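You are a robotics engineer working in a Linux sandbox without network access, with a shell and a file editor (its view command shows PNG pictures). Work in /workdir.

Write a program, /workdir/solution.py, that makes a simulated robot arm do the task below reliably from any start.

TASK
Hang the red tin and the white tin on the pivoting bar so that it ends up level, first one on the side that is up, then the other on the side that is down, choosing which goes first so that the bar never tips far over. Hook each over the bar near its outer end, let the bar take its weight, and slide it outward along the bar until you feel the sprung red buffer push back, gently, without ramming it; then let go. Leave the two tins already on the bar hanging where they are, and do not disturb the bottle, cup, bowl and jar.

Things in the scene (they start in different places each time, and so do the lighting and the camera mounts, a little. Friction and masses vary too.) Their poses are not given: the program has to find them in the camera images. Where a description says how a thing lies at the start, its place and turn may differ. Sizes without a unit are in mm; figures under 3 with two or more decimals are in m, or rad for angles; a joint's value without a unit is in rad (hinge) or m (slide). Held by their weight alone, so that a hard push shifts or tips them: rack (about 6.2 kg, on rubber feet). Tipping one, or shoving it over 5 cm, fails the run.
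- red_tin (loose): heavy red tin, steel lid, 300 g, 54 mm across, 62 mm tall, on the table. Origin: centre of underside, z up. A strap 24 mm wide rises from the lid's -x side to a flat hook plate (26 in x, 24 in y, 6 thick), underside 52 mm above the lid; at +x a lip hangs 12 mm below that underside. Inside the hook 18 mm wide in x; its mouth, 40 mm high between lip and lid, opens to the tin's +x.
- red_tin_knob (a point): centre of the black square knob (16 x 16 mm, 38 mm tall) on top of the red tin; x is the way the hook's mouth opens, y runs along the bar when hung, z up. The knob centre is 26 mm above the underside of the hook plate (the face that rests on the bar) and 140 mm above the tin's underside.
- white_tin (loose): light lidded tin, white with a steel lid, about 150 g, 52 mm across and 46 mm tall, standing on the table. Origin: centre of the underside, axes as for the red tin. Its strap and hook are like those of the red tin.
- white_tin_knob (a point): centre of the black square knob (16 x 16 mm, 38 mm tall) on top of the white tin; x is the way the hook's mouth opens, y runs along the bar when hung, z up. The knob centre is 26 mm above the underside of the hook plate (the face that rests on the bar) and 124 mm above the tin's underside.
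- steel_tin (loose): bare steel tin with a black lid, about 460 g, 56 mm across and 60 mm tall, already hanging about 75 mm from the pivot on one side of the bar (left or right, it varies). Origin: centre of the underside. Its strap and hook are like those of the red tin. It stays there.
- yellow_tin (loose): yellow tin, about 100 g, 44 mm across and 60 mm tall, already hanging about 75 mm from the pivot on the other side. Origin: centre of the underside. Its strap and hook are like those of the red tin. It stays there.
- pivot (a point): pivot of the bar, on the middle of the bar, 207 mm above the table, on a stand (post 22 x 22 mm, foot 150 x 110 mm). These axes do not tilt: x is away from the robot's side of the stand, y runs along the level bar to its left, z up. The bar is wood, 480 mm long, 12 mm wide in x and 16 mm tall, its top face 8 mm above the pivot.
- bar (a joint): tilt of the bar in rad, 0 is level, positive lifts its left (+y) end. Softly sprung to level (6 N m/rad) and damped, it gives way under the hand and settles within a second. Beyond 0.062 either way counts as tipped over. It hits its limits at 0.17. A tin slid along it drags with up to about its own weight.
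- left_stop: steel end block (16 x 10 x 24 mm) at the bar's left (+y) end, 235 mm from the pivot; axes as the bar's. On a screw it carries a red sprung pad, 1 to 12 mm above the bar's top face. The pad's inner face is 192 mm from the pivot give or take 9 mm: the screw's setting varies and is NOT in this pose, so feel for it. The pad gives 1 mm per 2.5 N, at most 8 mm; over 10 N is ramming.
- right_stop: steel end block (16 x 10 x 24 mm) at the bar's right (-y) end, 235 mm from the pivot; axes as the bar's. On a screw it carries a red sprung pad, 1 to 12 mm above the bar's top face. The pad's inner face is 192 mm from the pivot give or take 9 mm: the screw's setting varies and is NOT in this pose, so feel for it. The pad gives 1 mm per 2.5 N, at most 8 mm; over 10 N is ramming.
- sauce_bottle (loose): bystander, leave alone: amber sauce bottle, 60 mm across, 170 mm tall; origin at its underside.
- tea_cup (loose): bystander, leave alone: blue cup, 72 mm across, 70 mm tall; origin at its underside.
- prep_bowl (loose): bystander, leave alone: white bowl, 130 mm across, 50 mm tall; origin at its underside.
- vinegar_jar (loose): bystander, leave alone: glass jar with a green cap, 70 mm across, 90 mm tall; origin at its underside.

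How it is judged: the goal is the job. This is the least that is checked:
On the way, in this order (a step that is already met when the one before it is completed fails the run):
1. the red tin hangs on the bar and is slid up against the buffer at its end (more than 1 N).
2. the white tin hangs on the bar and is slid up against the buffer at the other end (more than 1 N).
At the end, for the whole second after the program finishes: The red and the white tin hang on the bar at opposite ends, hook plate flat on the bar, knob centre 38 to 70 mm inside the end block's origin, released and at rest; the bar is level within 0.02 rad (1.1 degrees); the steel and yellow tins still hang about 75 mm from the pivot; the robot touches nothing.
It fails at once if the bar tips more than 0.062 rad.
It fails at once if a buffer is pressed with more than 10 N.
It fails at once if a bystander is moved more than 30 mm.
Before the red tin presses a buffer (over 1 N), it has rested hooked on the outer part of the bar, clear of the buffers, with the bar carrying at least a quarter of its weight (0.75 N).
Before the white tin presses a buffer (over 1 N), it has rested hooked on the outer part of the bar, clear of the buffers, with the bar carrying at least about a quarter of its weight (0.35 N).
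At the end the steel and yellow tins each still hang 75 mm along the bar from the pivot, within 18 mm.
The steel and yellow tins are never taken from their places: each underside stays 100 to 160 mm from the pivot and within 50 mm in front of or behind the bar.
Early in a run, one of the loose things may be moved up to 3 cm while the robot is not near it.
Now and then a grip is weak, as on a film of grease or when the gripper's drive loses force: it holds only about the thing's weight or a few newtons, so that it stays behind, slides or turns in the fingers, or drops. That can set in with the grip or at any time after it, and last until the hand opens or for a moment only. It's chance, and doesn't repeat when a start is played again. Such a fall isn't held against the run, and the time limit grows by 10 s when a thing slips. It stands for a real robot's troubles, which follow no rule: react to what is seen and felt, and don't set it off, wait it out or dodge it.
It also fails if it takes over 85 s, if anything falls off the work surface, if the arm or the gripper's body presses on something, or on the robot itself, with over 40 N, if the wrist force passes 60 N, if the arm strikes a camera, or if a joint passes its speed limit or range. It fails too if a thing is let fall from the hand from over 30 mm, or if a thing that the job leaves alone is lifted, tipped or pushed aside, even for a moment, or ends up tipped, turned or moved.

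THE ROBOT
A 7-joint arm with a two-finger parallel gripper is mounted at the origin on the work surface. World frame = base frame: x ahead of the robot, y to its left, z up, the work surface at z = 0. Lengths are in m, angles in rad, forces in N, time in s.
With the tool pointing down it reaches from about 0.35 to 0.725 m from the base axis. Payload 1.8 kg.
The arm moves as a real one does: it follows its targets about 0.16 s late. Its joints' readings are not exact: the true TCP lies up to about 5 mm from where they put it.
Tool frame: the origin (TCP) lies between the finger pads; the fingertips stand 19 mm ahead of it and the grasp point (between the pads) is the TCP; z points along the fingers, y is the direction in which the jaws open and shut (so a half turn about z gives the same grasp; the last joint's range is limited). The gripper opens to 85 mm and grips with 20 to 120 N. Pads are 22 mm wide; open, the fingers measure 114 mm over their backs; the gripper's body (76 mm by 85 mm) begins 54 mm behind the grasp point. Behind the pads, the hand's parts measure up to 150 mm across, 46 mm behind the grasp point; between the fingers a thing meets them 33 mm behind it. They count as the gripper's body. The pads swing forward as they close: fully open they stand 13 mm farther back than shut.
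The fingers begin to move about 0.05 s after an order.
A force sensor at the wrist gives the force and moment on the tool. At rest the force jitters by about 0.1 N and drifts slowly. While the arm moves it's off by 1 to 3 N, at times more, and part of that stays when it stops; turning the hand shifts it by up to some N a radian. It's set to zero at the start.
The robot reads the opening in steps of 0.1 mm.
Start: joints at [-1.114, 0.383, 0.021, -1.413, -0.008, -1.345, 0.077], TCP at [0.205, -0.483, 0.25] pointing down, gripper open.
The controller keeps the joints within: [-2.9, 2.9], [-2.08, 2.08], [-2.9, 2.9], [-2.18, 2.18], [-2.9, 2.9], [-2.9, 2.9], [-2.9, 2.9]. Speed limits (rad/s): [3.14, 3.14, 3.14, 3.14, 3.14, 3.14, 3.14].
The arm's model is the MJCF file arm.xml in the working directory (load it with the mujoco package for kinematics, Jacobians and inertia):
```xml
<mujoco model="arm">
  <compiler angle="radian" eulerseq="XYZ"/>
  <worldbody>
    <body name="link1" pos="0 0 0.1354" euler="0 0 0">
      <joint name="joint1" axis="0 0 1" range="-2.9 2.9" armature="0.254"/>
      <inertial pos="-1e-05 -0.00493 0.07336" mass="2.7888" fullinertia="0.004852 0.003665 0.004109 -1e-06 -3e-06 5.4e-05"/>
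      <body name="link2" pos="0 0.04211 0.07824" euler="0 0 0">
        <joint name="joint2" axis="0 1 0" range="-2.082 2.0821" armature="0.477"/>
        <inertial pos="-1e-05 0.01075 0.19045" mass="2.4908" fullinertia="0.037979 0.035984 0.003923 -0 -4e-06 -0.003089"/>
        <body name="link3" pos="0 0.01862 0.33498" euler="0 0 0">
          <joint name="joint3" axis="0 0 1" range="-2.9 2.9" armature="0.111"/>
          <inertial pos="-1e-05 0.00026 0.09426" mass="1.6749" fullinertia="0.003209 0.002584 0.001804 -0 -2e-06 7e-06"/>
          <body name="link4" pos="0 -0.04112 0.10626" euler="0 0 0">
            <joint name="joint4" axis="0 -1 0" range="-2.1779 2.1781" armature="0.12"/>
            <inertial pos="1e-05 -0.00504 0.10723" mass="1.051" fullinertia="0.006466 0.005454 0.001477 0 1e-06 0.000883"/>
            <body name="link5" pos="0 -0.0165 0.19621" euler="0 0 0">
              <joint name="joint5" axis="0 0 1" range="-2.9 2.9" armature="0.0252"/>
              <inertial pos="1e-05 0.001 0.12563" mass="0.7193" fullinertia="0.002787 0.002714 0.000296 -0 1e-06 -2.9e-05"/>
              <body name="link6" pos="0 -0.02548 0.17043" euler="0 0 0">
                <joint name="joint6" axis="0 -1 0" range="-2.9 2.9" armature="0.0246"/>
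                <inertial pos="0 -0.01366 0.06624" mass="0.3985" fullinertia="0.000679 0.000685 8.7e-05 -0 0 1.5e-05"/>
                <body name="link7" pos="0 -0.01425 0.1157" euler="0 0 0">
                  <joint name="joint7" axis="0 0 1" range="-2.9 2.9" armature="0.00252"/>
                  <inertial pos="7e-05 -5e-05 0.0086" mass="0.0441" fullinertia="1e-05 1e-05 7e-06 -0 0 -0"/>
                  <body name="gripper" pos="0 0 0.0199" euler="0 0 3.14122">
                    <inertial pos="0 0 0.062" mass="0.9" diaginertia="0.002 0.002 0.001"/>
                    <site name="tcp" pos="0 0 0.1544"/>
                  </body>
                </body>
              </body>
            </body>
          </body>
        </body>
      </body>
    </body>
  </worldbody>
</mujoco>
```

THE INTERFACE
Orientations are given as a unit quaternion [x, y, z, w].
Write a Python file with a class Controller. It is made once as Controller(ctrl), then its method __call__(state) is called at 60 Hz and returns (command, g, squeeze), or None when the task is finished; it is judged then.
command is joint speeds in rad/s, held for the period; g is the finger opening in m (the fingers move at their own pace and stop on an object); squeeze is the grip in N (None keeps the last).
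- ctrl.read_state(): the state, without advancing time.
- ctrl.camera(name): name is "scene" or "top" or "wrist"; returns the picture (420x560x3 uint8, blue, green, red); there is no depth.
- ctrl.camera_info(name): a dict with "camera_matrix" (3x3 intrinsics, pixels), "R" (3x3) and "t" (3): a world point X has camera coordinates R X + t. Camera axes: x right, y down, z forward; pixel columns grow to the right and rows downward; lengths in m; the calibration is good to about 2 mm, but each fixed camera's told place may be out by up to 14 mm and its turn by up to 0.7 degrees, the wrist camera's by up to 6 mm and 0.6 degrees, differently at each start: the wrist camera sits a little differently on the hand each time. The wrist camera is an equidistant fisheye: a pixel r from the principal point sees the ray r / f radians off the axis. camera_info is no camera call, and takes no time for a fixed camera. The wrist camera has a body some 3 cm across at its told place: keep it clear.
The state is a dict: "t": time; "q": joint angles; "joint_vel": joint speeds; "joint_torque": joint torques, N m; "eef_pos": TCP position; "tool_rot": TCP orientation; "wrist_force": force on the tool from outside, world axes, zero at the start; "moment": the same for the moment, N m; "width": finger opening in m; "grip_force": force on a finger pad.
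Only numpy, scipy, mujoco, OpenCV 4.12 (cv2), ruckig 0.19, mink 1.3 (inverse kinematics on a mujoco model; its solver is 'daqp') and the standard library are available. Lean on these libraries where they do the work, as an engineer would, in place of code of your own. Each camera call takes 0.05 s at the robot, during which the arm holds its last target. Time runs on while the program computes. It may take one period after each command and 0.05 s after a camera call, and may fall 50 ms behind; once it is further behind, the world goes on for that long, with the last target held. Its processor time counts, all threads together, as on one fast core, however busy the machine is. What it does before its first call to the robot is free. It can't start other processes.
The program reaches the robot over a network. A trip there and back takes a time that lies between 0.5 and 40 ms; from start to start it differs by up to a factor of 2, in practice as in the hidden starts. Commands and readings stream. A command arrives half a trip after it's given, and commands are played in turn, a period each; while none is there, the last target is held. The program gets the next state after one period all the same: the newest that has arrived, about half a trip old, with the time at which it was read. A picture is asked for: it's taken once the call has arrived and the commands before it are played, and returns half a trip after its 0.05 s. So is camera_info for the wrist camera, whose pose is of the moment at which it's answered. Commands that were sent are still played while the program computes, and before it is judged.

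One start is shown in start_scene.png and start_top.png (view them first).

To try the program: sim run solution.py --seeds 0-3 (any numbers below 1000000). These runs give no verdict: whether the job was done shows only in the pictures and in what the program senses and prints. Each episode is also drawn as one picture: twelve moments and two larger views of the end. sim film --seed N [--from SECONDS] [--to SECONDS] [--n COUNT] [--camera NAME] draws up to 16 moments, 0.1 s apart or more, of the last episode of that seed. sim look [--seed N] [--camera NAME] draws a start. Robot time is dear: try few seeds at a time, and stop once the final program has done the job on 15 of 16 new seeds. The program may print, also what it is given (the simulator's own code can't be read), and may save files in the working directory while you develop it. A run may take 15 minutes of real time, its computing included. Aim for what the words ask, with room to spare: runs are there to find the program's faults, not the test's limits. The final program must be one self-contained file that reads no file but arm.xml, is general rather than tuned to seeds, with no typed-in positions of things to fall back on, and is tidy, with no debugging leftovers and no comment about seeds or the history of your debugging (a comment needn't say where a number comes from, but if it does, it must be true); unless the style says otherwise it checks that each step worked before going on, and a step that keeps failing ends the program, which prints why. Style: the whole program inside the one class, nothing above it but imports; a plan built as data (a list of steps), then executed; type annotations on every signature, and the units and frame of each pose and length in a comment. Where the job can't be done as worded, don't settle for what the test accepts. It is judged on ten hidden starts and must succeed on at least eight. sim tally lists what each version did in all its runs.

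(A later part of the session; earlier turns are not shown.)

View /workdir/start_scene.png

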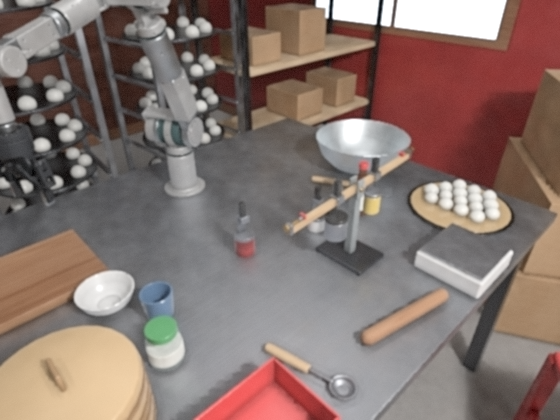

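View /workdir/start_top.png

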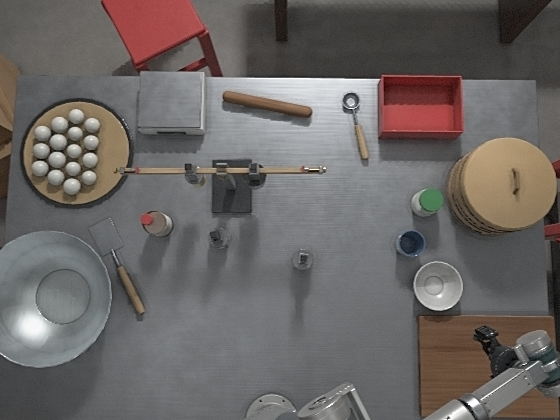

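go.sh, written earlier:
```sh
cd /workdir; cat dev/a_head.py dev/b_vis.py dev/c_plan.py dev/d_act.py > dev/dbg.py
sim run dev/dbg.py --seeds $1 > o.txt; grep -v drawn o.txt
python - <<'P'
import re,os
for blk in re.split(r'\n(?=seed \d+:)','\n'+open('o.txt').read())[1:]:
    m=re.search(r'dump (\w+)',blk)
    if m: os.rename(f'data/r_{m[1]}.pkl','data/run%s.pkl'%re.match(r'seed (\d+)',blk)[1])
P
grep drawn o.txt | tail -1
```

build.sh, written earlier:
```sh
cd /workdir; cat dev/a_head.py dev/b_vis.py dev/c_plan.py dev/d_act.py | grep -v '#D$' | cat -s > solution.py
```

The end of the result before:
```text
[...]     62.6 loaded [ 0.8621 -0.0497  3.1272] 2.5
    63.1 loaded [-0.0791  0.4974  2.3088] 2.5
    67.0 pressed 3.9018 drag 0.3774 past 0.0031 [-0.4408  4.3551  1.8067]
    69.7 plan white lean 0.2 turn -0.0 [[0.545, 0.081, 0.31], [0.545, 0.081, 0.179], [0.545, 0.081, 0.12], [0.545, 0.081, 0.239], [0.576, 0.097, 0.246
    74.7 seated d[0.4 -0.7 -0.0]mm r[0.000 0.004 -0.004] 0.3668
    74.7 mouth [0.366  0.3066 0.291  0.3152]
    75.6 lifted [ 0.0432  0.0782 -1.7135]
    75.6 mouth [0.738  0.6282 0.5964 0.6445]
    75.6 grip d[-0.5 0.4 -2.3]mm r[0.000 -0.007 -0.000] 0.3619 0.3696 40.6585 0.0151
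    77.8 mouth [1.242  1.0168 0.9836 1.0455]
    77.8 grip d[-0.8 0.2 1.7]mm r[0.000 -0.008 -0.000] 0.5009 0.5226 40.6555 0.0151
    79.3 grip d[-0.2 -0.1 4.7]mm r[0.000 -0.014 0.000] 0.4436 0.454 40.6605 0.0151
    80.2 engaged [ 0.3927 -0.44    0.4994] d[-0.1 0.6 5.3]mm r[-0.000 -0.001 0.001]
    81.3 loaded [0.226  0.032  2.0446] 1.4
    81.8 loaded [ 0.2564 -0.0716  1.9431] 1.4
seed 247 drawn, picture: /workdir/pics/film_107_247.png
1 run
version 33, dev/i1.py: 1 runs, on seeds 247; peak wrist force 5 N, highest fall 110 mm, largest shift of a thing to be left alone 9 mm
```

```bash
cd /workdir; cat dev/a_head.py dev/d_act.py; cat dev/inject.py
```

```bash
cd /workdir; cat dev/c_plan.py; cat dev/build.sh dev/go.sh dev/ed.py
```

```text
import itertools
from dataclasses import dataclass
from typing import Any, Callable, Iterator, Optional, Sequence

import cv2
import mink
import mujoco
import numpy as np
from ruckig import InputParameter, Ruckig, Trajectory
from scipy.interpolate import CubicSpline
from scipy.ndimage import gaussian_filter1d, shift
from scipy.spatial.transform import Rotation


class Controller:
    """Hangs the red tin, then the white tin, on the pivoting bar and slides each up to its buffer.

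    Lengths are in m, angles in rad, forces in N, times in s. A pose is a 4x4 matrix, in the world
    frame unless its comment says otherwise. The other frames: "tool" has its origin at the TCP; "hook"
    has a tin's axes and its origin under the middle of the hook plate, and a tin's pose is that of its
    hook; "bar" has its origin at the pivot and tilts with the bar. Methods that take robot time are
    generators that yield one joint target per period.
    """

    @dataclass(frozen=True)
    class Tin:
        radius: float
        height: float  # of the body, without strap and hook
        weight: float
        load: float  # how much of the weight the bar is to carry before the hand lets go

    @dataclass
    class View:
        """One wrist picture."""
        hand: np.ndarray  # tool pose when it was taken
        width: float  # finger opening when it was taken
        image: np.ndarray  # logarithm of blue, green and red
        edges: np.ndarray  # edge strength (0 to 1) times cos and sin of twice the edge normal's angle
        unknown: Optional[np.ndarray] = None  # 1 for pixels that the scene model does not account for

    @dataclass
    class Transfer:
        """A way to take a tin and bring it somewhere, checked for reach and clearance."""
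        grasp: np.ndarray  # tool pose in the hook frame
        entry: list[np.ndarray]  # tool poses: overhead, then the last stop before the grasp
        carry: list[np.ndarray]  # tin poses, from just off the table to the goal

    class Setback(Exception):
        """A step did not work."""

    # The steps in order, as (method, tin). The heavy red tin goes first, on the side that is up: the
    # white one first would only level the bar, and the red one would then tip it.
    PLAN = [("survey", "table"), ("make_room", "red"),
            ("take", "red"), ("carry", "red"), ("hook", "red"), ("slide", "red"), ("release", "red"),
            ("take", "white"), ("carry", "white"), ("hook", "white"), ("slide", "white"), ("release", "white"),
            ("check_level", "bar")]
    TRIES = 4  # setbacks that are recovered from; one more ends the program

    DT = 1 / 60
    TIME_LIMIT = 85.0
    TINS = {"red": Tin(0.027, 0.062, 2.94, 2.5), "white": Tin(0.026, 0.046, 1.47, 1.4)}
    BYSTANDERS = {"bottle": (0.016, 0.170), "cup": (0.036, 0.070),
                  "jar": (0.035, 0.090), "bowl": (0.065, 0.050)}  # radius and world z of the top rim
    HOOK_RISE = 0.052  # from the lid up to the hook plate
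    PIVOT_HEIGHT = 0.207  # world z
    BAR_TOP = 0.008  # bar z of the top face
    BAR_STIFFNESS = 6.4  # N m/rad: the spring, and a little for the tins hanging below the pivot
    PAD_FACE = 0.192  # bar |y| of a buffer's inner face at the middle of its range
    PRESS = 2.8  # push on a buffer, over the sliding drag, at which the slide stops
    PLATE_HALF = 0.012  # hook y of the plate's edge

    OPEN = 0.0854  # finger opening, fully open
    EMPTY = 0.009  # finger opening that shows the knob is gone
    KNOB = 0.016  # finger opening that just touches a knob
    AJAR = 0.042  # finger opening around a knob
    SQUEEZE = 40.0  # kept low: a cocked knob that snaps square in the jaws jerks the last joint
    FIRM_SQUEEZE = 80.0  # holds a toppled tin out level by its knob
    GRASP_HEIGHT = 0.038  # hook z of the TCP: keeps the fingertips above the buffers
    MOUTH_HEIGHT = 0.022  # of the hook plate over the bar while the bar passes through the mouth
    LIFT = 0.02  # world z by which a tin is first raised: clears the stand's foot
    OVERHEAD = 0.31  # world z of the TCP at which the empty hand clears everything
    MARGIN = 0.015  # clearance wanted along a path
    TIGHT_MARGIN = 0.006  # clearance accepted in the last descent of a carry
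    LEAST_MARGIN = 0.003  # clearance accepted at a cramped grasp
    SHOULDER = np.array([0, 0, 0.2136])  # world
    WRIST_TO_TCP = 0.29
    REACH = (0.391, 0.797)  # distance from shoulder to wrist
    ANY_TURN = np.arange(-4, 5) * np.pi / 8  # turns of the tool on a knob that will do for setting a tin aside
    # Ways to carry a tin, best first: world z of the hook, extra lean to stay in reach, detour in front of the bar.
    CROSSINGS = [(0.24, 0, False), (0.24, 0, True), (0.30, 0, False), (0.30, 0, True),
                 (0.36, 0, True), (0.36, 0.3, True), (0.35, 0.6, True)]
    SURVEY = [((0.58, -0.08, 0.34), 0.15), ((0.58, 0.18, 0.34), 0.15), ((0.36, 0.22, 0.36), 0.5),
              ((0.36, 0.04, 0.36), 0.5), ((0.36, -0.14, 0.36), 0.5)]  # viewpoints: world TCP, forward lean

    CELL = 0.002  # cell size of the plan views
    GRID_X = np.arange(0.28, 0.76, CELL)  # world x and y covered by the plan views
    GRID_Y = np.arange(-0.52, 0.54, CELL)
    OPEN_TABLE = 0.38  # world |y| within which loose tins are looked for; beyond it there is clutter
    GOOD_MATCH, LEAST_MATCH = 0.22, 0.17  # mean edge strength under a fitted tin
    BAR_MATCH, KNOB_MATCH = 0.28, 0.25  # the least under a fitted bar, and under a knob fitted by itself
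    PARKED = np.array([[1, 0, 0, 0], [0, 1, 0, 0], [0, 0, 1, -2], [0, 0, 0, 1.0]])  # pose of a thing not found

    def __init__(self, ctrl: Any) -> None:
        cv2.setNumThreads(1)
        self.scene = self.build_scene()
        self.layout = mujoco.MjData(self.scene)
        self.geoms = {self.scene.body(body).name: np.flatnonzero(self.scene.geom_bodyid == body)
                      for body in range(1, self.scene.nbody)}
        self.scatter = np.vstack([np.zeros(6), np.random.default_rng(0).normal(size=(160, 6))])  # trial steps of a fit
        arm = mujoco.MjModel.from_xml_path("arm.xml")
        self.arm = mink.Configuration(arm)
        self.tcp_task = mink.FrameTask("tcp", "site", position_cost=1.0, orientation_cost=0.3)
        self.posture_task = mink.PostureTask(arm, cost=[1e-3, 1e-3, 5e-3, 1e-3, 3e-3, 1e-3, 1e-3])
        self.ready = np.array([0, 0.3, 0, -1.5, 0, -1.3, 0])  # joint angles: elbow up, tool down
        self.posture_task.set_target(self.ready)
        self.motion_limits = [mink.ConfigurationLimit(arm, min_distance_from_limits=0.005)]
        self.planning_limits = [mink.ConfigurationLimit(arm, min_distance_from_limits=0.03)]  # room for corrections
        self.where: dict[str, np.ndarray] = {}  # pose of each thing found and not in the hand
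        self.side: dict[str, int] = {}  # each tin's end of the bar, as the sign of bar y
        self.hooked: dict[str, float] = {}  # bar y of a tin that is over the bar but not finished
        self.hung: list[str] = []  # finished tins
        self.working_on = ""  # the tin last reached for
        self.held: Optional[str] = None
        self.weakened = False  # whether the pads' force has dipped since the grip was last measured
        self.trail: list[np.ndarray] = []  # poses the held tin has passed since it left the table
        self.free = np.zeros(3)  # wrist force, world axes, just before a contact is made
        self.grip = np.eye(4)  # pose of the held tin in the tool frame
        self.mouth_scores = np.zeros(4)  # summed matches of the held tin, as believed and at each further quarter turn
        self.transfer: Optional[Controller.Transfer] = None
        self.opening, self.squeeze = self.OPEN, self.SQUEEZE
        self.surveyed = False  # whether the loose tins' poses can be trusted

        self.ctrl = ctrl
        self.state = ctrl.read_state()
        self.target = np.array(self.state["q"])
        self.forces = [np.array(self.state["wrist_force"])]  # world axes, one per period
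        info = ctrl.camera_info("wrist")
        self.lens = np.array(info["camera_matrix"])
        to_camera = np.vstack([np.c_[info["R"], info["t"]], (0, 0, 0, 1)])
        self.mount = np.linalg.inv(to_camera @ self.hand())  # camera pose in the tool frame
        self.script = self.execute()
        self.rec = []; self.trace_log = []; self.mount0 = self.mount.copy()  #D

    def log(self, *a):  #D
        print("%.1f" % self.state["t"], *[np.round(x, 4) if isinstance(x, (float, np.ndarray, np.floating)) else x for x in a])  #D
    def rel(self, A, B):  #D
        D = np.linalg.inv(A) @ B  #D
        return "d[%.1f %.1f %.1f]mm r[%.3f %.3f %.3f]" % (*D[:3, 3] * 1e3, *Rotation.from_matrix(D[:3, :3]).as_rotvec())  #D
    def dump(self):  #D
        import pickle, hashlib  #D
        h = hashlib.md5(self.rec[0][0].tobytes()).hexdigest()[:6]; print("dump", h)  #D
        pickle.dump(dict(rec=self.rec, log=np.array(self.trace_log), mount=self.mount, mount0=self.mount0, lens=self.lens, where=self.where, end=[self.ctrl.camera(n) for n in ("scene", "top")]), open(f"data/r_{h}.pkl", "wb"))  #D

    def __call__(self, state: dict[str, Any]) -> Optional[tuple[np.ndarray, float, float]]:
        self.state = state
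        self.forces.append(np.array(state["wrist_force"]))
        self.trace_log.append(np.r_[state["t"], self.forward(self.target)[:3, 3], state["eef_pos"], state["wrist_force"], state["width"], state["grip_force"], state["moment"], state["joint_vel"]])  #D
        joints = next(self.script, None)
        if joints is None:
            self.dump()  #D
            return None
        speeds, self.target = (joints - self.target) / self.DT, joints
        return speeds, self.opening, self.squeeze

    # ------------------------------------------------------------------ moving and sensing

    def hand(self) -> np.ndarray:
        """The tool's measured pose."""
        pose = self.pose(self.state["eef_pos"])
        pose[:3, :3] = Rotation.from_quat(self.state["tool_rot"]).as_matrix()
        return pose

    def force(self, periods: int) -> np.ndarray:
        """Wrist force in world axes, averaged over the last few periods."""
        return np.mean(self.forces[-periods:], axis=0)

    def timed(self, path: np.ndarray, lengths: np.ndarray, speed: float) -> np.ndarray:
        """Joint angles, one row per period, along a joint path with given step lengths, from rest to rest."""
        travel = np.r_[0, np.cumsum(lengths)]
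        limits, trajectory = InputParameter(1), Trajectory(1)
        limits.target_position, limits.max_velocity = [travel[-1]], [speed]
        limits.max_acceleration, limits.max_jerk = [1.0 if self.held else 1.5], [8.0 if self.held else 12.0]
        Ruckig(1).calculate(limits, trajectory)
        times = np.minimum(np.arange(1, trajectory.duration / self.DT + 1) * self.DT, trajectory.duration)
        return CubicSpline(travel, path)([trajectory.at_time(time)[0][0] for time in times])

    def move(self, poses: Sequence[np.ndarray], speed: float = 0.5, limit: float = 20.0,
             until: Optional[Callable[[], bool]] = None) -> Iterator[np.ndarray]:
        """Moves the tool in straight lines through the poses, barely rounding the corners.

        Stops early when `until` holds. A change of force above `limit`, or a lost tin, is a setback.
        """
        joints, last = self.target, self.forward(self.target)
        steps = np.zeros((0, 7))  # change of joint angles in each period
        corners = {}  # tool pose by the period in which it is passed
        for pose in poses:
            if np.allclose(pose, last, atol=5e-5):
                continue
            samples = self.between([last, pose], 0.025)
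            path = self.inverse(samples, joints, planning=False)
            if path is None:
                raise self.Setback("a pose is out of the arm's reach")
            path = np.vstack([joints, path])
            lengths = np.maximum(np.linalg.norm(pose[:3, 3] - last[:3, 3]) / len(samples),
                                 0.35 * abs(np.diff(path, axis=0)).max(axis=1))
            leg = np.diff(self.timed(path, lengths, speed), axis=0, prepend=[joints])
            overlap = min(len(steps), len(leg), 28) // 2
            steps = np.pad(steps, ((0, len(leg) - overlap), (0, 0)))
            steps[-len(leg):] += leg
            joints, last, corners[len(steps) - 1] = path[-1], pose, pose
        before, start = self.force(6), self.target
        for period, step in enumerate(steps):
            if self.held and self.trail and period in corners:
                self.trail.append(corners[period] @ self.grip)
            if until and until():
                return
            drift = 5.0 * abs(self.target - start).max()  # the reading shifts by some N per rad that the hand turns
            if np.linalg.norm(self.force(3) - before) > limit + drift:
                raise self.Setback("the hand met something")
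            yield from self.tick(self.target + step)

    def glide(self, goal: np.ndarray, speed: float, until: Callable[[], bool]) -> Iterator[np.ndarray]:
        """Creeps toward a tool pose until a condition holds, giving way across the bar if the hook rubs it."""
        across, given = self.where["bar"][:3, 0], 0.0
        for pose in self.between([self.forward(self.target), goal], speed * self.DT):
            change = self.force(5) - self.free
            if until():
                return
            if np.linalg.norm(change) > 9.0:
                raise self.Setback("the hook jammed on the bar")
            rub = change @ across
            given += 0.002 * self.DT * (rub - np.clip(rub, -0.8, 0.8))
            joints = self.inverse([self.shifted(pose, given * across)], self.target, planning=False)
            if joints is None:
                raise self.Setback("a pose is out of the arm's reach")
            yield from self.tick(joints[0])

    def tick(self, joints: np.ndarray) -> Iterator[np.ndarray]:
        """Sends one joint target and checks that the fingers have not closed on nothing."""
        yield joints
        self.weakened |= bool(self.held) and self.state["grip_force"] < 0.7 * self.squeeze
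        if self.held and self.state["width"] <= self.EMPTY:
            raise self.Setback("the tin slipped out of the fingers")

    def wait(self, seconds: float) -> Iterator[np.ndarray]:
        """Holds still."""
        for _ in range(round(seconds / self.DT)):
            yield from self.tick(self.target)

    def settle(self) -> Iterator[np.ndarray]:
        """Waits for the arm to catch up with its target and come to rest."""
        yield from self.wait(0.2)
        for _ in range(20):
            before = np.array(self.state["eef_pos"])
            yield from self.wait(0.05)
            if np.linalg.norm(self.state["eef_pos"] - before) < 2e-4:
                return

    def aim(self, pose: np.ndarray) -> np.ndarray:
        """The target that brings the resting tool to a nearby pose, allowing for the servo's standing error."""
< truncated lines 261-465 >
...ld from self.set_opening(self.AJAR)

    def put_back(self, name: str) -> Iterator[np.ndarray]:
        """Returns the held tin to the table the way it came, unless it is gone or the bar carries it."""
        trail, self.trail = self.trail, []
        try:
            yield from self.settle()
            while len(trail) > 1:
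                yield from self.move([trail[-1] @ np.linalg.inv(self.grip)], 0.25)
                trail.pop()
            if trail:
                self.hooked.pop(name, None)
                yield from self.put_down()
        except self.Setback:
            if self.state["width"] > self.EMPTY:  # still in the fingers: keep hold for the next try
                self.trail = trail
                raise
        if self.held:
            self.where[name], self.held = self.resting(name, self.hand() @ self.grip), None

    def set_aside(self, name: str, neighbours: Sequence[str] = ()) -> Iterator[np.ndarray]:
        """Stands a tin on open table and finds it there; if it is hemmed in, a close neighbour goes first."""
        toppled = self.toppled(self.where[name])
        self.transfer = self.plan_transfer(name, self.table_goals(name), (0, np.pi) if toppled else self.ANY_TURN)
        if self.transfer is None:
            for other in neighbours:
                if np.linalg.norm((self.where[other] - self.where[name])[:2, 3]) < 0.2:
                    yield from self.set_aside(other)
                    yield from self.set_aside(name)
                    return
        self.log("aside", name, self.transfer and self.transfer.carry[-1][:3, 3])  #D
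        yield from self.grasp(name)
        yield from self.lift()
        yield from self.carry(name)
        yield from self.put_down()
        yield from self.move([self.raised(self.forward(self.target))])
        if self.weakened or toppled:
            yield from self.find_again(name)
            return
        yield from self.settle()
        self.restore_scene()
        self.where[name], match = self.fit(name, [self.look()], self.where[name], (0.003, 0.003, 0, 0, 0, 0.05), 0.002)
        self.log("stands", self.where[name][:3, 3], self.heading(self.where[name]), match)  #D
        if match < self.LEAST_MATCH:
            yield from self.find_again(name)

    def find_again(self, name: str) -> Iterator[np.ndarray]:
        """Finds a tin that may have moved or turned, on the bar or on the table, from a few views around it."""
        x, y = self.where[name][:2, 3]
        y = np.clip(y, -0.12, 0.17)
        viewpoints = [((0.36, y + 0.15, 0.34), 0.45), ((0.36, y - 0.15, 0.34), 0.45)]
        if x > self.where["bar"][0, 3] - 0.07:
            viewpoints.insert(0, ((0.56, y, 0.34), 0.2))
        views: list[Controller.View] = []
        yield from self.view_from(viewpoints, views)
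        self.locate(name, views)

    def locate(self, name: str, views: Sequence[View]) -> None:
        """Finds a tin on the bar, if it was last over it, or else on the table."""
        if name in self.hooked and not self.find_on_bar(name, views, self.hooked[name]):
            del self.hooked[name]
        if not (name in self.hooked or self.find_tin(name, views) or self.find_toppled(name, views)):
            raise self.Setback(f"the {name} tin was not found")
        self.log("rel", (np.linalg.inv(self.where["stand"]) @ self.where[name])[:2, 3])  #D

    def other_loose_tins(self, name: str) -> list[str]:
        """The tins, besides this one, that are still to be hung."""
        return [other for other in self.TINS if other not in (name, *self.hung)]

    # ------------------------------------------------------------------ steps

    def survey(self, _: str) -> Iterator[np.ndarray]:
        """Looks over the table and finds the tins; the first time, also the rack and the bystanders."""
        if self.surveyed:
            return
        views: list[Controller.View] = []
        yield from self.view_from(self.SURVEY[:1], views)
        if not self.side:
            yield from self.wait(0.15)
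            self.target = np.array(self.state["q"])  # the servo's first target need not equal the first reading
        yield from self.view_from(self.SURVEY[1:], views)
        if not self.side:
            self.calibrate(views)
            match = self.find_rack(views)
            self.log("mount", (self.mount - self.mount0)[:3, 3] * 1e3, "bar", self.where["bar"][:3, 3], self.heading(self.where["bar"]), self.where["bar"][2, 1], match, [round(self.along_bar(self.where[f"buffer{k}"]), 4) for k in (-1, 1)])  #D
            if match < self.BAR_MATCH or abs(self.where["bar"][2, 1]) < 0.015:
                raise self.Setback("the bar, or its high side, was not found")
            up = int(np.sign(self.where["bar"][2, 1]))
            self.side = {"red": up, "white": -up}
            self.find_bystanders(views)
        for name in self.TINS:
            if name not in self.hung:
                self.locate(name, views)
        self.surveyed = True

    def make_room(self, name: str) -> Iterator[np.ndarray]:
        """Sets the other loose tin aside if it stands where this one is to hang."""
        for other in self.other_loose_tins(name):
            if name not in self.hooked and self.in_the_way(other, name):
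                yield from self.set_aside(other, [name])

    def take(self, name: str) -> Iterator[np.ndarray]:
        """Takes a tin in a grasp that can hang it, first standing it on open table if there is none as it is."""
        if name in self.hooked:
            yield from self.take_on_bar(name)
            return
        standing = not self.toppled(self.where[name])
        self.transfer = self.plan_transfer(name, self.hooking_goals(name), (0,)) if standing else None
        if self.transfer is None:
            yield from self.set_aside(name, self.other_loose_tins(name))
            self.transfer = self.plan_transfer(name, self.hooking_goals(name), (0,))
        yield from self.grasp(name)
        yield from self.lift()

    def carry(self, _: str) -> Iterator[np.ndarray]:
        """Brings the held tin along the planned route."""
        yield from self.move([pose @ self.transfer.grasp for pose in self.transfer.carry[1:]], 0.4)
        yield from self.settle()

    def hook(self, name: str) -> Iterator[np.ndarray]:
        """Passes the hook's mouth over the bar and lowers the tin until its lip is behind the bar."""
        if name in self.hooked:
            return
        place = self.along_bar(self.transfer.carry[-1])

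        def tool(ahead: float, above: float) -> np.ndarray:
            return self.aim(self.over_bar(place, ahead, above) @ np.linalg.inv(self.grip))

        view = self.look()
        self.check_mouth(view)
        self.slipped(view)
        self.refit_bar(view)
        self.where[f"buffer{self.side[name]}"] = self.find_buffer([view], self.side[name])
        self.log("buffer", self.along_bar(self.where[f"buffer{self.side[name]}"]))  #D
        self.hooked[name] = place
        yield from self.move([tool(-0.03, self.MOUTH_HEIGHT), tool(0, self.MOUTH_HEIGHT)], 0.08, 5.0)
        yield from self.settle()
        view = self.look()
        self.slipped(view)
        self.refit_bar(view)
        self.free = self.force(8)
        for ahead in (0, 0.003, 0.006):
            yield from self.move([tool(ahead, 0.017), tool(ahead, 0.005)], 0.04, 6.0)
            yield from self.settle()
            self.log("engaged", self.force(6) - self.free, self.rel(self.over_bar(place, 0, 0), self.hand() @ self.grip))  #D
            if self.force(8)[2] - self.free[2] < 1.2:
                yield from self.load_bar(name)
                return
            yield from self.move([tool(ahead, self.MOUTH_HEIGHT)], 0.04)
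            yield from self.settle()
            self.slipped(self.look())
        raise self.Setback("the hook's lip keeps landing on the bar")

    def load_bar(self, name: str) -> Iterator[np.ndarray]:
        """Lowers the hooked tin until the bar, giving way, is felt to carry most of its weight."""
        place, tin = self.hooked[name], self.TINS[name]

        def support() -> float:
            return float(self.force(10)[2] - self.free[2])

        resting = self.loaded_bar(place, tin.load) @ self.pose((0, place, self.BAR_TOP))
        goal = self.aim(resting @ np.linalg.inv(self.grip))
        for _ in range(3):
            sinking = goal[2, 3] < self.forward(self.target)[2, 3]
            yield from self.glide(goal, 0.015, lambda: sinking and support() > tin.load + 0.7)
            yield from self.settle()
            yield from self.wait(0.1)
            self.log("loaded", self.force(10) - self.free, tin.load)  #D
            if abs(support() - tin.load) < 0.6:
                break
            rise = np.clip(0.6 * (support() - tin.load) * place ** 2 / self.BAR_STIFFNESS, -0.004, 0.004)
            goal = self.shifted(self.forward(self.target), (0, 0, rise))
        if support() < 0.35 * tin.weight:
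            raise self.Setback("the bar did not take the tin's weight")
        self.trail.clear()

    def slide(self, name: str) -> Iterator[np.ndarray]:
        """Slides the hooked tin outward until the buffer pushes back, then eases off."""
        side, weight = self.side[name], self.TINS[name].weight
        outward, expected = side * self.where["bar"][:3, 1], self.contact_place(name)

        def shifted_along(distance: float) -> np.ndarray:
            """The tool's target moved outward along the bar, which sinks as the load moves out."""
            here, there = (self.loaded_bar(y, self.TINS[name].load) @ self.pose((0, y, self.BAR_TOP))
                           for y in (self.hooked[name], self.hooked[name] + side * distance))
            return there @ np.linalg.inv(here) @ self.forward(self.target)

        def push(periods: int) -> float:
            return float((self.free - self.force(periods)) @ outward)

        def to_go() -> float:
            self.hooked[name] = self.along_bar(self.hand() @ self.grip)
            return side * (expected - self.hooked[name])

        drag = 0.5 * weight
        if to_go() > 0.007:
            yield from self.glide(shifted_along(0.06), 0.011, lambda: to_go() < 0.0075 or push(5) > weight + 1.5)
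            yield from self.glide(shifted_along(0.002), 0.005, lambda: push(5) > weight + 1.5)
            drag = float(np.clip(push(20), 0, weight))
        yield from self.glide(shifted_along(0.03), 0.005, lambda: to_go() < -0.012 or push(6) > drag + self.PRESS)
        yield from self.wait(0.2)
        self.log("pressed", push(6) - drag, "drag", drag, "past", -to_go(), self.force(6) - self.free)  #D
        if push(6) < drag + 0.6 * self.PRESS or abs(to_go()) > 0.011:
            raise self.Setback("the buffer was not felt where it is")
        yield from self.glide(shifted_along(-0.01), 0.008, lambda: push(4) < drag + 1.0)
        yield from self.wait(0.15)
        self.log("eased", push(4), -to_go())  #D

    def release(self, name: str) -> Iterator[np.ndarray]:
        """Lets go, rises, and checks that the tin hangs at its buffer."""
        place = self.contact_place(name)
        self.held = None
        yield from self.set_opening(self.AJAR)
        yield from self.move([self.raised(self.forward(self.target))], 0.3)
        yield from self.settle()
        if not self.find_on_bar(name, [self.look()], place) or abs(self.along_bar(self.where[name]) - place) > 0.006:
            raise self.Setback("the tin does not hang at its buffer")
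        self.move_bar(self.loaded_bar(place, self.TINS[name].weight))
        self.hung.append(name)
        del self.hooked[name]

    def check_level(self, _: str) -> Iterator[np.ndarray]:
        """Looks at the loaded bar from two sides and reports its tilt, good to about the camera's 0.01 rad."""
        if self.state["t"] > self.TIME_LIMIT - 6:
            print("Both tins hang at their buffers; no time is left to measure the bar's tilt.")
            return
        views: list[Controller.View] = []
        bar = self.where["bar"]
        yield from self.view_from([((*(bar @ (ahead, 0, 0, 1))[:2], 0.34), 0.3) for ahead in (0.02, -0.11)], views)
        tilt = self.fit("bar", views, bar, (0.002, 0.002, 0.002, 0.01, 0, 0.005))[0][2, 1]
        print(f"Both tins hang at their buffers; the bar's tilt reads {tilt:+.3f} rad, give or take 0.01.")
        if abs(tilt) > 0.03:
            print("The bar is not level.")

    def recover(self, _: str) -> Iterator[np.ndarray]:
        """After a setback: lets go of any tin in the hand, rises, and looks for the tin again if it may have moved."""
        name, surveyed, known = self.working_on, self.surveyed, False
        self.surveyed = False
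        if self.held:
            tin = self.hand() @ self.grip
            height = tin[2, 3] - self.resting(name, tin)[2, 3]
            known = height < 1.5 * self.LIFT and abs(np.sin(2 * self.heading(self.transfer.grasp))) < 0.1
            yield from self.put_back(name)
        yield from self.set_opening(self.AJAR)
        hand = self.forward(self.target)
        route = [self.raised(hand)]
        self.restore_scene()
        self.set_fingers(self.AJAR)
        if self.transfer and hand[2, 3] < self.PIVOT_HEIGHT and not self.passable(name, [hand, *route], self.target):
            route = self.transfer.entry[::-1]
        yield from self.move(route, 0.3)
        if surveyed and name in self.where and name not in self.hung:
            if not known:
                yield from self.find_again(name)
            self.surveyed = True

    def execute(self) -> Iterator[np.ndarray]:
        """Runs the plan. After a setback it recovers, looks again and takes up the steps still to be done."""
        steps, failures = list(self.PLAN), 0
        while steps:
            step, name = steps.pop(0)
            try:
                yield from getattr(self, step)(name)
            except self.Setback as setback:
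                failures += 1
                print(f"{self.state['t']:.1f} s, {step} {name}: {setback}.")
                if failures > self.TRIES:
                    print("Giving up: too many setbacks.")
                    return
                steps = [("recover", name)] + [(step, name) for step, name in self.PLAN if name not in self.hung]

def _wrap(step, tin, period, kind):
    plain = getattr(Controller, step)
    def wrapped(self, name):
        done = self.__dict__.setdefault("done", set())
        for i, q in enumerate(plain(self, name)):
            if name == tin and (step, tin) not in done:
                if i == period:
                    print("INJECT", step, tin, kind, self.state["t"])
                    if kind == "fail":
                        done.add((step, tin)); raise self.Setback("injected")
                    self.opening = 0.022
                if i == period + 20:
                    self.opening = 0.0; done.add((step, tin))
            yield q
    setattr(Controller, step, wrapped)
```

```text
    # ------------------------------------------------------------------ planning

    def forward(self, joints: np.ndarray) -> np.ndarray:
        """Tool pose at some joint angles."""
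        self.arm.update(joints)
        return self.arm.get_transform_frame_to_world("tcp", "site").as_matrix()

    def in_reach(self, pose: np.ndarray) -> bool:
        """Whether a tool pose has the wrist at a workable distance from the shoulder, and not low over the clutter."""
        wrist = pose[:3, 3] - self.WRIST_TO_TCP * pose[:3, 2]
        return (self.REACH[0] < np.linalg.norm(wrist - self.SHOULDER) < self.REACH[1]
                and (abs(wrist[1]) < self.OPEN_TABLE or wrist[2] > self.OVERHEAD))

    def inverse(self, poses: Sequence[np.ndarray], start: np.ndarray, planning: bool = True) -> Optional[np.ndarray]:
        """Joint angles for a run of tool poses, each found from the one before; None if one is out of reach."""
        self.arm.update(start)
        path, tasks = [], [self.tcp_task, self.posture_task]
        limits = self.planning_limits if planning else self.motion_limits
        for pose in poses:
            self.tcp_task.set_target(mink.SE3.from_matrix(pose))
            for _ in range(30):
                step = mink.solve_ik(self.arm, tasks, 1.0, "daqp", 1e-4, limits=limits)
                self.arm.integrate_inplace(step / max(1.0, abs(step).max() / 0.4), 1.0)
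                if np.linalg.norm(self.tcp_task.compute_error(self.arm)) < 2e-4:
                    break
            else:
                return None
            path.append(self.arm.q)
        return np.array(path)

    @staticmethod
    def between(poses: Sequence[np.ndarray], spacing: float) -> list[np.ndarray]:
        """Poses along straight lines through the given ones, the first left out; 1 rad counts as 0.2 m."""
        result = []
        for a, b in zip(poses, poses[1:]):
            turn = Rotation.from_matrix(b[:3, :3] @ a[:3, :3].T).as_rotvec()
            count = int(max(np.linalg.norm(b[:3, 3] - a[:3, 3]), 0.2 * np.linalg.norm(turn)) / spacing) + 1
            shares = np.arange(1, count + 1)[:, None] / count
            leg = np.tile(np.eye(4), (count, 1, 1))
            leg[:, :3, :3] = Rotation.from_rotvec(shares * turn).as_matrix() @ a[:3, :3]
            leg[:, :3, 3] = a[:3, 3] + shares * (b[:3, 3] - a[:3, 3])
            result.extend(leg)
        return result

    def clearance(self, name: str, hand: np.ndarray, tin: Optional[np.ndarray] = None,
                  others: Optional[Sequence[str]] = None) -> float:
        """Gap, up to MARGIN, from the hand, and the named tin if a pose is given, to the others (by default all)."""
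        self.place("hand", hand)
        movers = self.geoms["hand"]
        if tin is not None:
            self.place(name, tin)
            movers = np.r_[movers, self.geoms[name]]
        fixed = np.concatenate([self.geoms[other] for other in others or set(self.where) - {name}])
        centres, bounds = self.layout.geom_xpos, self.scene.geom_rbound
        gaps = np.linalg.norm(centres[movers, None] - centres[fixed], axis=2) - bounds[movers, None] - bounds[fixed]
        return min((mujoco.mj_geomDistance(self.scene, self.layout, movers[i], fixed[j], self.MARGIN, None)
                    for i, j in zip(*np.nonzero(gaps < self.MARGIN))), default=self.MARGIN)

    def passable(self, name: str, poses: Sequence[np.ndarray], joints: np.ndarray,
                 grip: Optional[np.ndarray] = None, tight_end: bool = False) -> bool:
        """Whether the tool can pass through the poses from the given joint angles, with a tin in a grip or empty.

        The gap asked for starts at what there is at the first pose and widens with distance from it;
        with a tight end, less will do on the last leg.
        """
        if not all(map(self.in_reach, poses)):
            return False
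        samples = self.between(poses, 0.012)
        gaps = (self.clearance(name, pose, None if grip is None else pose @ grip) for pose in [poses[0], *samples])
        first = next(gaps)
        margins = np.full(len(samples), 0.9 * self.MARGIN)
        if tight_end:
            margins[-len(self.between(poses[-2:], 0.012)):] = self.TIGHT_MARGIN
        for pose, gap, margin in zip(samples, gaps, margins):
            wanted = 0.7 * first + 0.08 * np.linalg.norm(pose[:3, 3] - poses[0][:3, 3])
            if gap < np.clip(wanted, self.LEAST_MARGIN, margin):
                return False
        if not all(map(self.in_reach, samples)):
            return False
        path = self.inverse(samples[::-2][::-1], joints)
        return path is not None and abs(np.diff(path, axis=0, prepend=[joints])).max() < 0.5

    def grasps(self, name: str, turns: Sequence[float]) -> Iterator[tuple[np.ndarray, np.ndarray]]:
        """Reachable grasps of a knob, roomiest first: the tool pose in the hook frame, and joint angles.

        The tool is turned about hook z by one of the given angles and leans about the jaws' axis.
        """
        self.set_fingers(self.AJAR)
        ranked = []
        toppled, for_hanging = self.toppled(self.where[name]), len(turns) == 1
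        steepest = 16 if toppled else 9 if for_hanging else 14
        for turn, lean in itertools.product(turns, 0.1 * np.arange(-steepest, steepest + 1)):
            grasp = self.pose((0, 0, self.GRASP_HEIGHT), turn, -lean, np.pi) @ self.pose((0, 0, -0.005 * abs(lean)))
            if not for_hanging:  # the fingers may sit lower, farther from a bar overhead
                grasp = grasp @ self.pose((-0.007 * lean, 0, 0))
            hand = self.where[name] @ grasp
            grazes_table = toppled and hand[2, 2] > -0.58
            gap = self.clearance(name, hand) if self.in_reach(hand) and not grazes_table else 0.0
            if gap >= self.LEAST_MARGIN:
                awkwardness = 0.006 * abs(lean - 0.18) + 0.001 * abs(turn) + 0.008 * abs(np.sin(2 * turn))
                ranked.append((abs(lean) > 0.95, awkwardness - gap, len(ranked), grasp))  # side-on is the last resort
        for *_, grasp in sorted(ranked):
            joints = self.inverse([self.where[name] @ grasp], self.ready)
            if joints is not None:
                yield grasp, joints[0]

    def sidesteps(self, hand: np.ndarray, headings: Sequence[float]) -> Iterator[np.ndarray]:
        """Tool poses next to a grasp: in place, else shifted along a world heading, and more upright if need be."""
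        yield hand
        lean = np.arctan2(hand[2, 0], -hand[2, 2])
        for share, heading, distance in itertools.product((0, 0.5, 1), headings, (0.025, 0.05, 0.08, 0.11)):
            offset = distance * np.array([np.cos(heading), np.sin(heading), 0])
            yield self.shifted(hand, offset) @ self.pose(pitch=-share * lean)

    def in_front(self, pose: np.ndarray) -> np.ndarray:
        """The pose, drawn back to the robot's side of the bar far enough for a tin to pass those that hang."""
        bar = self.where["bar"]
        return self.shifted(pose, min((bar[:3, 3] - pose[:3, 3]) @ bar[:3, 0] - 0.08, 0) * bar[:3, 0])

    def plan_entry(self, name: str, grasp: np.ndarray, joints: np.ndarray) -> Optional[list[np.ndarray]]:
        """Tool poses by which the empty hand gets from overhead to a grasp, and back."""
        self.set_fingers(self.AJAR)
        hand = self.where[name] @ grasp
        between_jaws = self.heading(hand) + (np.pi if hand[2, 0] > 0 else 0)  # to the side that the hand leans from
        for index, beside in enumerate(self.sidesteps(hand, [between_jaws])):
            stop = self.shifted(beside, (0, 0, 0.02 if index else 0.04))
            overhead = self.shifted(stop, (0, 0, max(0.0, self.OVERHEAD - stop[2, 3])))
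            if self.passable(name, [hand, stop, overhead], joints):
                return [overhead, stop]
        return None

    def attainable(self, name: str, grasp: np.ndarray, goal: np.ndarray) -> bool:
        """Whether the arm can go on from a goal to set a tin down or hang it, keeping clear of the bystanders."""
        if goal[2, 3] < self.PIVOT_HEIGHT:
            onward = [self.shifted(goal, (0, 0, -self.LIFT - 0.005))]
        else:
            onward = [self.over_bar(self.along_bar(goal), 0.005, self.MOUTH_HEIGHT),
                      *(self.over_bar(self.contact_place(name), 0, above) for above in (-0.015, 0.06))]
        hands = [pose @ grasp for pose in (goal, *onward)]
        gaps = (self.clearance(name, pose @ grasp, pose, list(self.BYSTANDERS)) for pose in onward)
        return (all(map(self.in_reach, hands)) and min(gaps) > self.LEAST_MARGIN
                and self.inverse(hands, self.ready) is not None)

    def shortlist(self, name: str, grasp: np.ndarray, goals: Sequence[np.ndarray]) -> list[np.ndarray]:
        """The first two attainable goals with plenty of room, then the one with most room to come down to it."""
        def room(goal: np.ndarray, rises: Sequence[float] = (0, 0.02, 0.04, 0.06)) -> float:
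            poses = (self.shifted(goal, (0, 0, rise)) for rise in rises)
            return min(self.clearance(name, pose @ grasp, pose) for pose in poses)

        goals = [goal for goal in goals if self.in_reach(goal @ grasp)]
        roomy = (goal for goal in goals if room(goal, (0,)) > 0.9 * self.MARGIN)
        tight = (goal for goal in sorted(goals, key=room, reverse=True) if room(goal) > self.TIGHT_MARGIN)
        return [goal for group, count in ((roomy, 2), (tight, 1))
                for goal in itertools.islice((goal for goal in group if self.attainable(name, grasp, goal)), count)]

    def plan_carry(self, name: str, grasp: np.ndarray, joints: np.ndarray,
                   goals: Sequence[np.ndarray]) -> Optional[list[np.ndarray]]:
        """Tin poses from where it stands to one of the goals: up, aside if need be, and across as low as can be."""
        self.set_fingers(self.KNOB)
        bar, grip, hand = self.where["bar"], np.linalg.inv(grasp), self.where[name] @ grasp
        goals = self.shortlist(name, grasp, goals)
        lifts = [self.shifted(hand, (0, 0, rise)) for rise in (self.LIFT, 0.006)]  # there is less room under the bar
        beyond = (hand[:3, 3] - 0.05 * hand[:3, 2] - bar[:3, 3]) @ bar[:3, 0] > 0
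        away = self.heading(bar) + (0 if beyond else np.pi) + np.array([0, 0.8, -0.8, 1.4, -1.4])
        exits = ((lifted, beside) for lifted in lifts for beside in self.sidesteps(lifts[0], away)
                 if self.passable(name, [hand, lifted, beside, self.shifted(beside, (0, 0, 0.06))], joints, grip))
        for lifted, beside in itertools.islice(exits, 8 if goals else 0):
            for goal, (height, swing, detour) in itertools.product(goals, self.CROSSINGS):
                top = self.shifted(beside, (0, 0, height + self.GRASP_HEIGHT - beside[2, 3])) @ self.pose(pitch=swing)
                over = self.shifted(goal, (0, 0, max(height - goal[2, 3], 0))) @ grasp
                route = [lifted, beside, top, over, goal @ grasp]
                if detour:
                    route[3:3] = self.in_front(top), self.in_front(over)
                if self.passable(name, [hand, *route], joints, grip, tight_end=True):
                    return [pose @ grip for pose in route]
        return None

    def plan_transfer(self, name: str, goals: Sequence[np.ndarray], turns: Sequence[float]) -> Optional[Transfer]:
        """The roomiest grasp that brings a tin from the table to one of the goals, or that takes a hooked one."""
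        try:
            for grasp, joints in itertools.islice(self.grasps(name, turns), 4 + 2 * len(turns)):
                entry = self.plan_entry(name, grasp, joints)
                if entry and name in self.hooked:
                    return self.Transfer(grasp, entry, [])
                carry = entry and self.plan_carry(name, grasp, joints, goals)
                if carry:
                    return self.Transfer(grasp, entry, carry)
            return None
        finally:
            self.restore_scene()

    def along_bar(self, pose: np.ndarray) -> float:
        """Bar y of a pose."""
        return float((pose[:3, 3] - self.where["bar"][:3, 3]) @ self.where["bar"][:3, 1])

    def contact_place(self, name: str) -> float:
        """Bar y at which a tin's hook is expected to meet its buffer."""
        return self.along_bar(self.where[f"buffer{self.side[name]}"]) - self.side[name] * self.PLATE_HALF

    def loaded_bar(self, place: float, load: float) -> np.ndarray:
        """The bar's pose under an added downward load at a bar y."""
        return self.where["bar"] @ self.pose(roll=-load * place / self.BAR_STIFFNESS)

    def over_bar(self, place: float, ahead: float, above: float) -> np.ndarray:
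        """Pose of an upright tin with its hook some way ahead of and above the bar's top at a bar y."""
        bar = self.where["bar"]
        return self.pose((bar @ (ahead, place, self.BAR_TOP + above, 1))[:3], self.heading(bar))

    def hooking_goals(self, name: str) -> list[np.ndarray]:
        """Tin poses on the robot's side of the bar from which the mouth can be moved over it."""
        places = (self.contact_place(name) - self.side[name] * 0.018, self.side[name] * 0.145, self.side[name] * 0.135)
        offsets = ((-0.05, self.MOUTH_HEIGHT), (-0.035, self.MOUTH_HEIGHT), (-0.043, self.MOUTH_HEIGHT + 0.008))
        return [self.over_bar(place, ahead, above) for ahead, above in offsets for place in places]

    def table_goals(self, name: str) -> list[np.ndarray]:
        """Tin poses just over open table, well clear of the rack and of all else, nearest first."""
        bar, height = self.where["bar"], self.standing_height(name) + self.LIFT
        spots = [np.array([x, y, height]) for x in (0.39, 0.44, 0.49) for y in np.linspace(-0.2, 0.2, 9)]
        spots = [spot for spot in spots if (bar[:3, 3] - spot) @ bar[:3, 0] > 0.115 and all(
            np.linalg.norm((pose[:3, 3] - spot)[:2]) > 0.12 for other, pose in self.where.items() if other != name)]
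        spots.sort(key=lambda spot: np.linalg.norm(spot - self.where[name][:3, 3]))
        if self.toppled(self.where[name]):  # the hand ends up far out on the mouth's side: turn that to mid-table
            return [self.pose(spot, -np.copysign(turn, spot[1])) for spot in spots for turn in (0, 1.0, 1.5)]
        return [self.pose(spot, self.heading(bar) + turn) for turn in (0, 1.2, -1.2) for spot in spots[:3]]

    def in_the_way(self, name: str, first: str) -> bool:
        """Whether a standing tin would block the first tin's hanging, or be out of reach once that hangs."""
        place = self.contact_place(first)
        hung = self.loaded_bar(place, self.TINS[first].weight) @ self.pose((0, place, self.BAR_TOP))
        start = self.hooking_goals(first)[0]
        sweep = self.between([start, start, self.over_bar(self.along_bar(start), 0, self.MOUTH_HEIGHT), hung], 0.01)
        blocked = min(self.clearance(first, self.PARKED, pose, [name]) for pose in sweep) < 0.9 * self.MARGIN
        self.place(first, hung)
        reachable = any(self.plan_entry(name, *grasp) for grasp in self.grasps(name, (0,)))
        self.restore_scene()
        return blocked or not reachable

cd /workdir; cat dev/a_head.py dev/b_vis.py dev/c_plan.py dev/d_act.py | grep -v '#D$' | cat -s > solution.py
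sed -i 's/^class Controller:/\nclass Controller:/' solution.py
cd /workdir; cat dev/a_head.py dev/b_vis.py dev/c_plan.py dev/d_act.py > dev/dbg.py
sim run dev/dbg.py --seeds $1 > o.txt; grep -v drawn o.txt
python - <<'P'
import re,os
for blk in re.split(r'\n(?=seed \d+:)','\n'+open('o.txt').read())[1:]:
    m=re.search(r'dump (\w+)',blk)
    if m: os.rename(f'data/r_{m[1]}.pkl','data/run%s.pkl'%re.match(r'seed (\d+)',blk)[1])
P
grep drawn o.txt | tail -1
def edit(p,pairs):
    s=open(p).read()
    for a,b in pairs:
        assert s.count(a)==1,(p,a,s.count(a))
        s=s.replace(a,b)
    open(p,'w').write(s)
```

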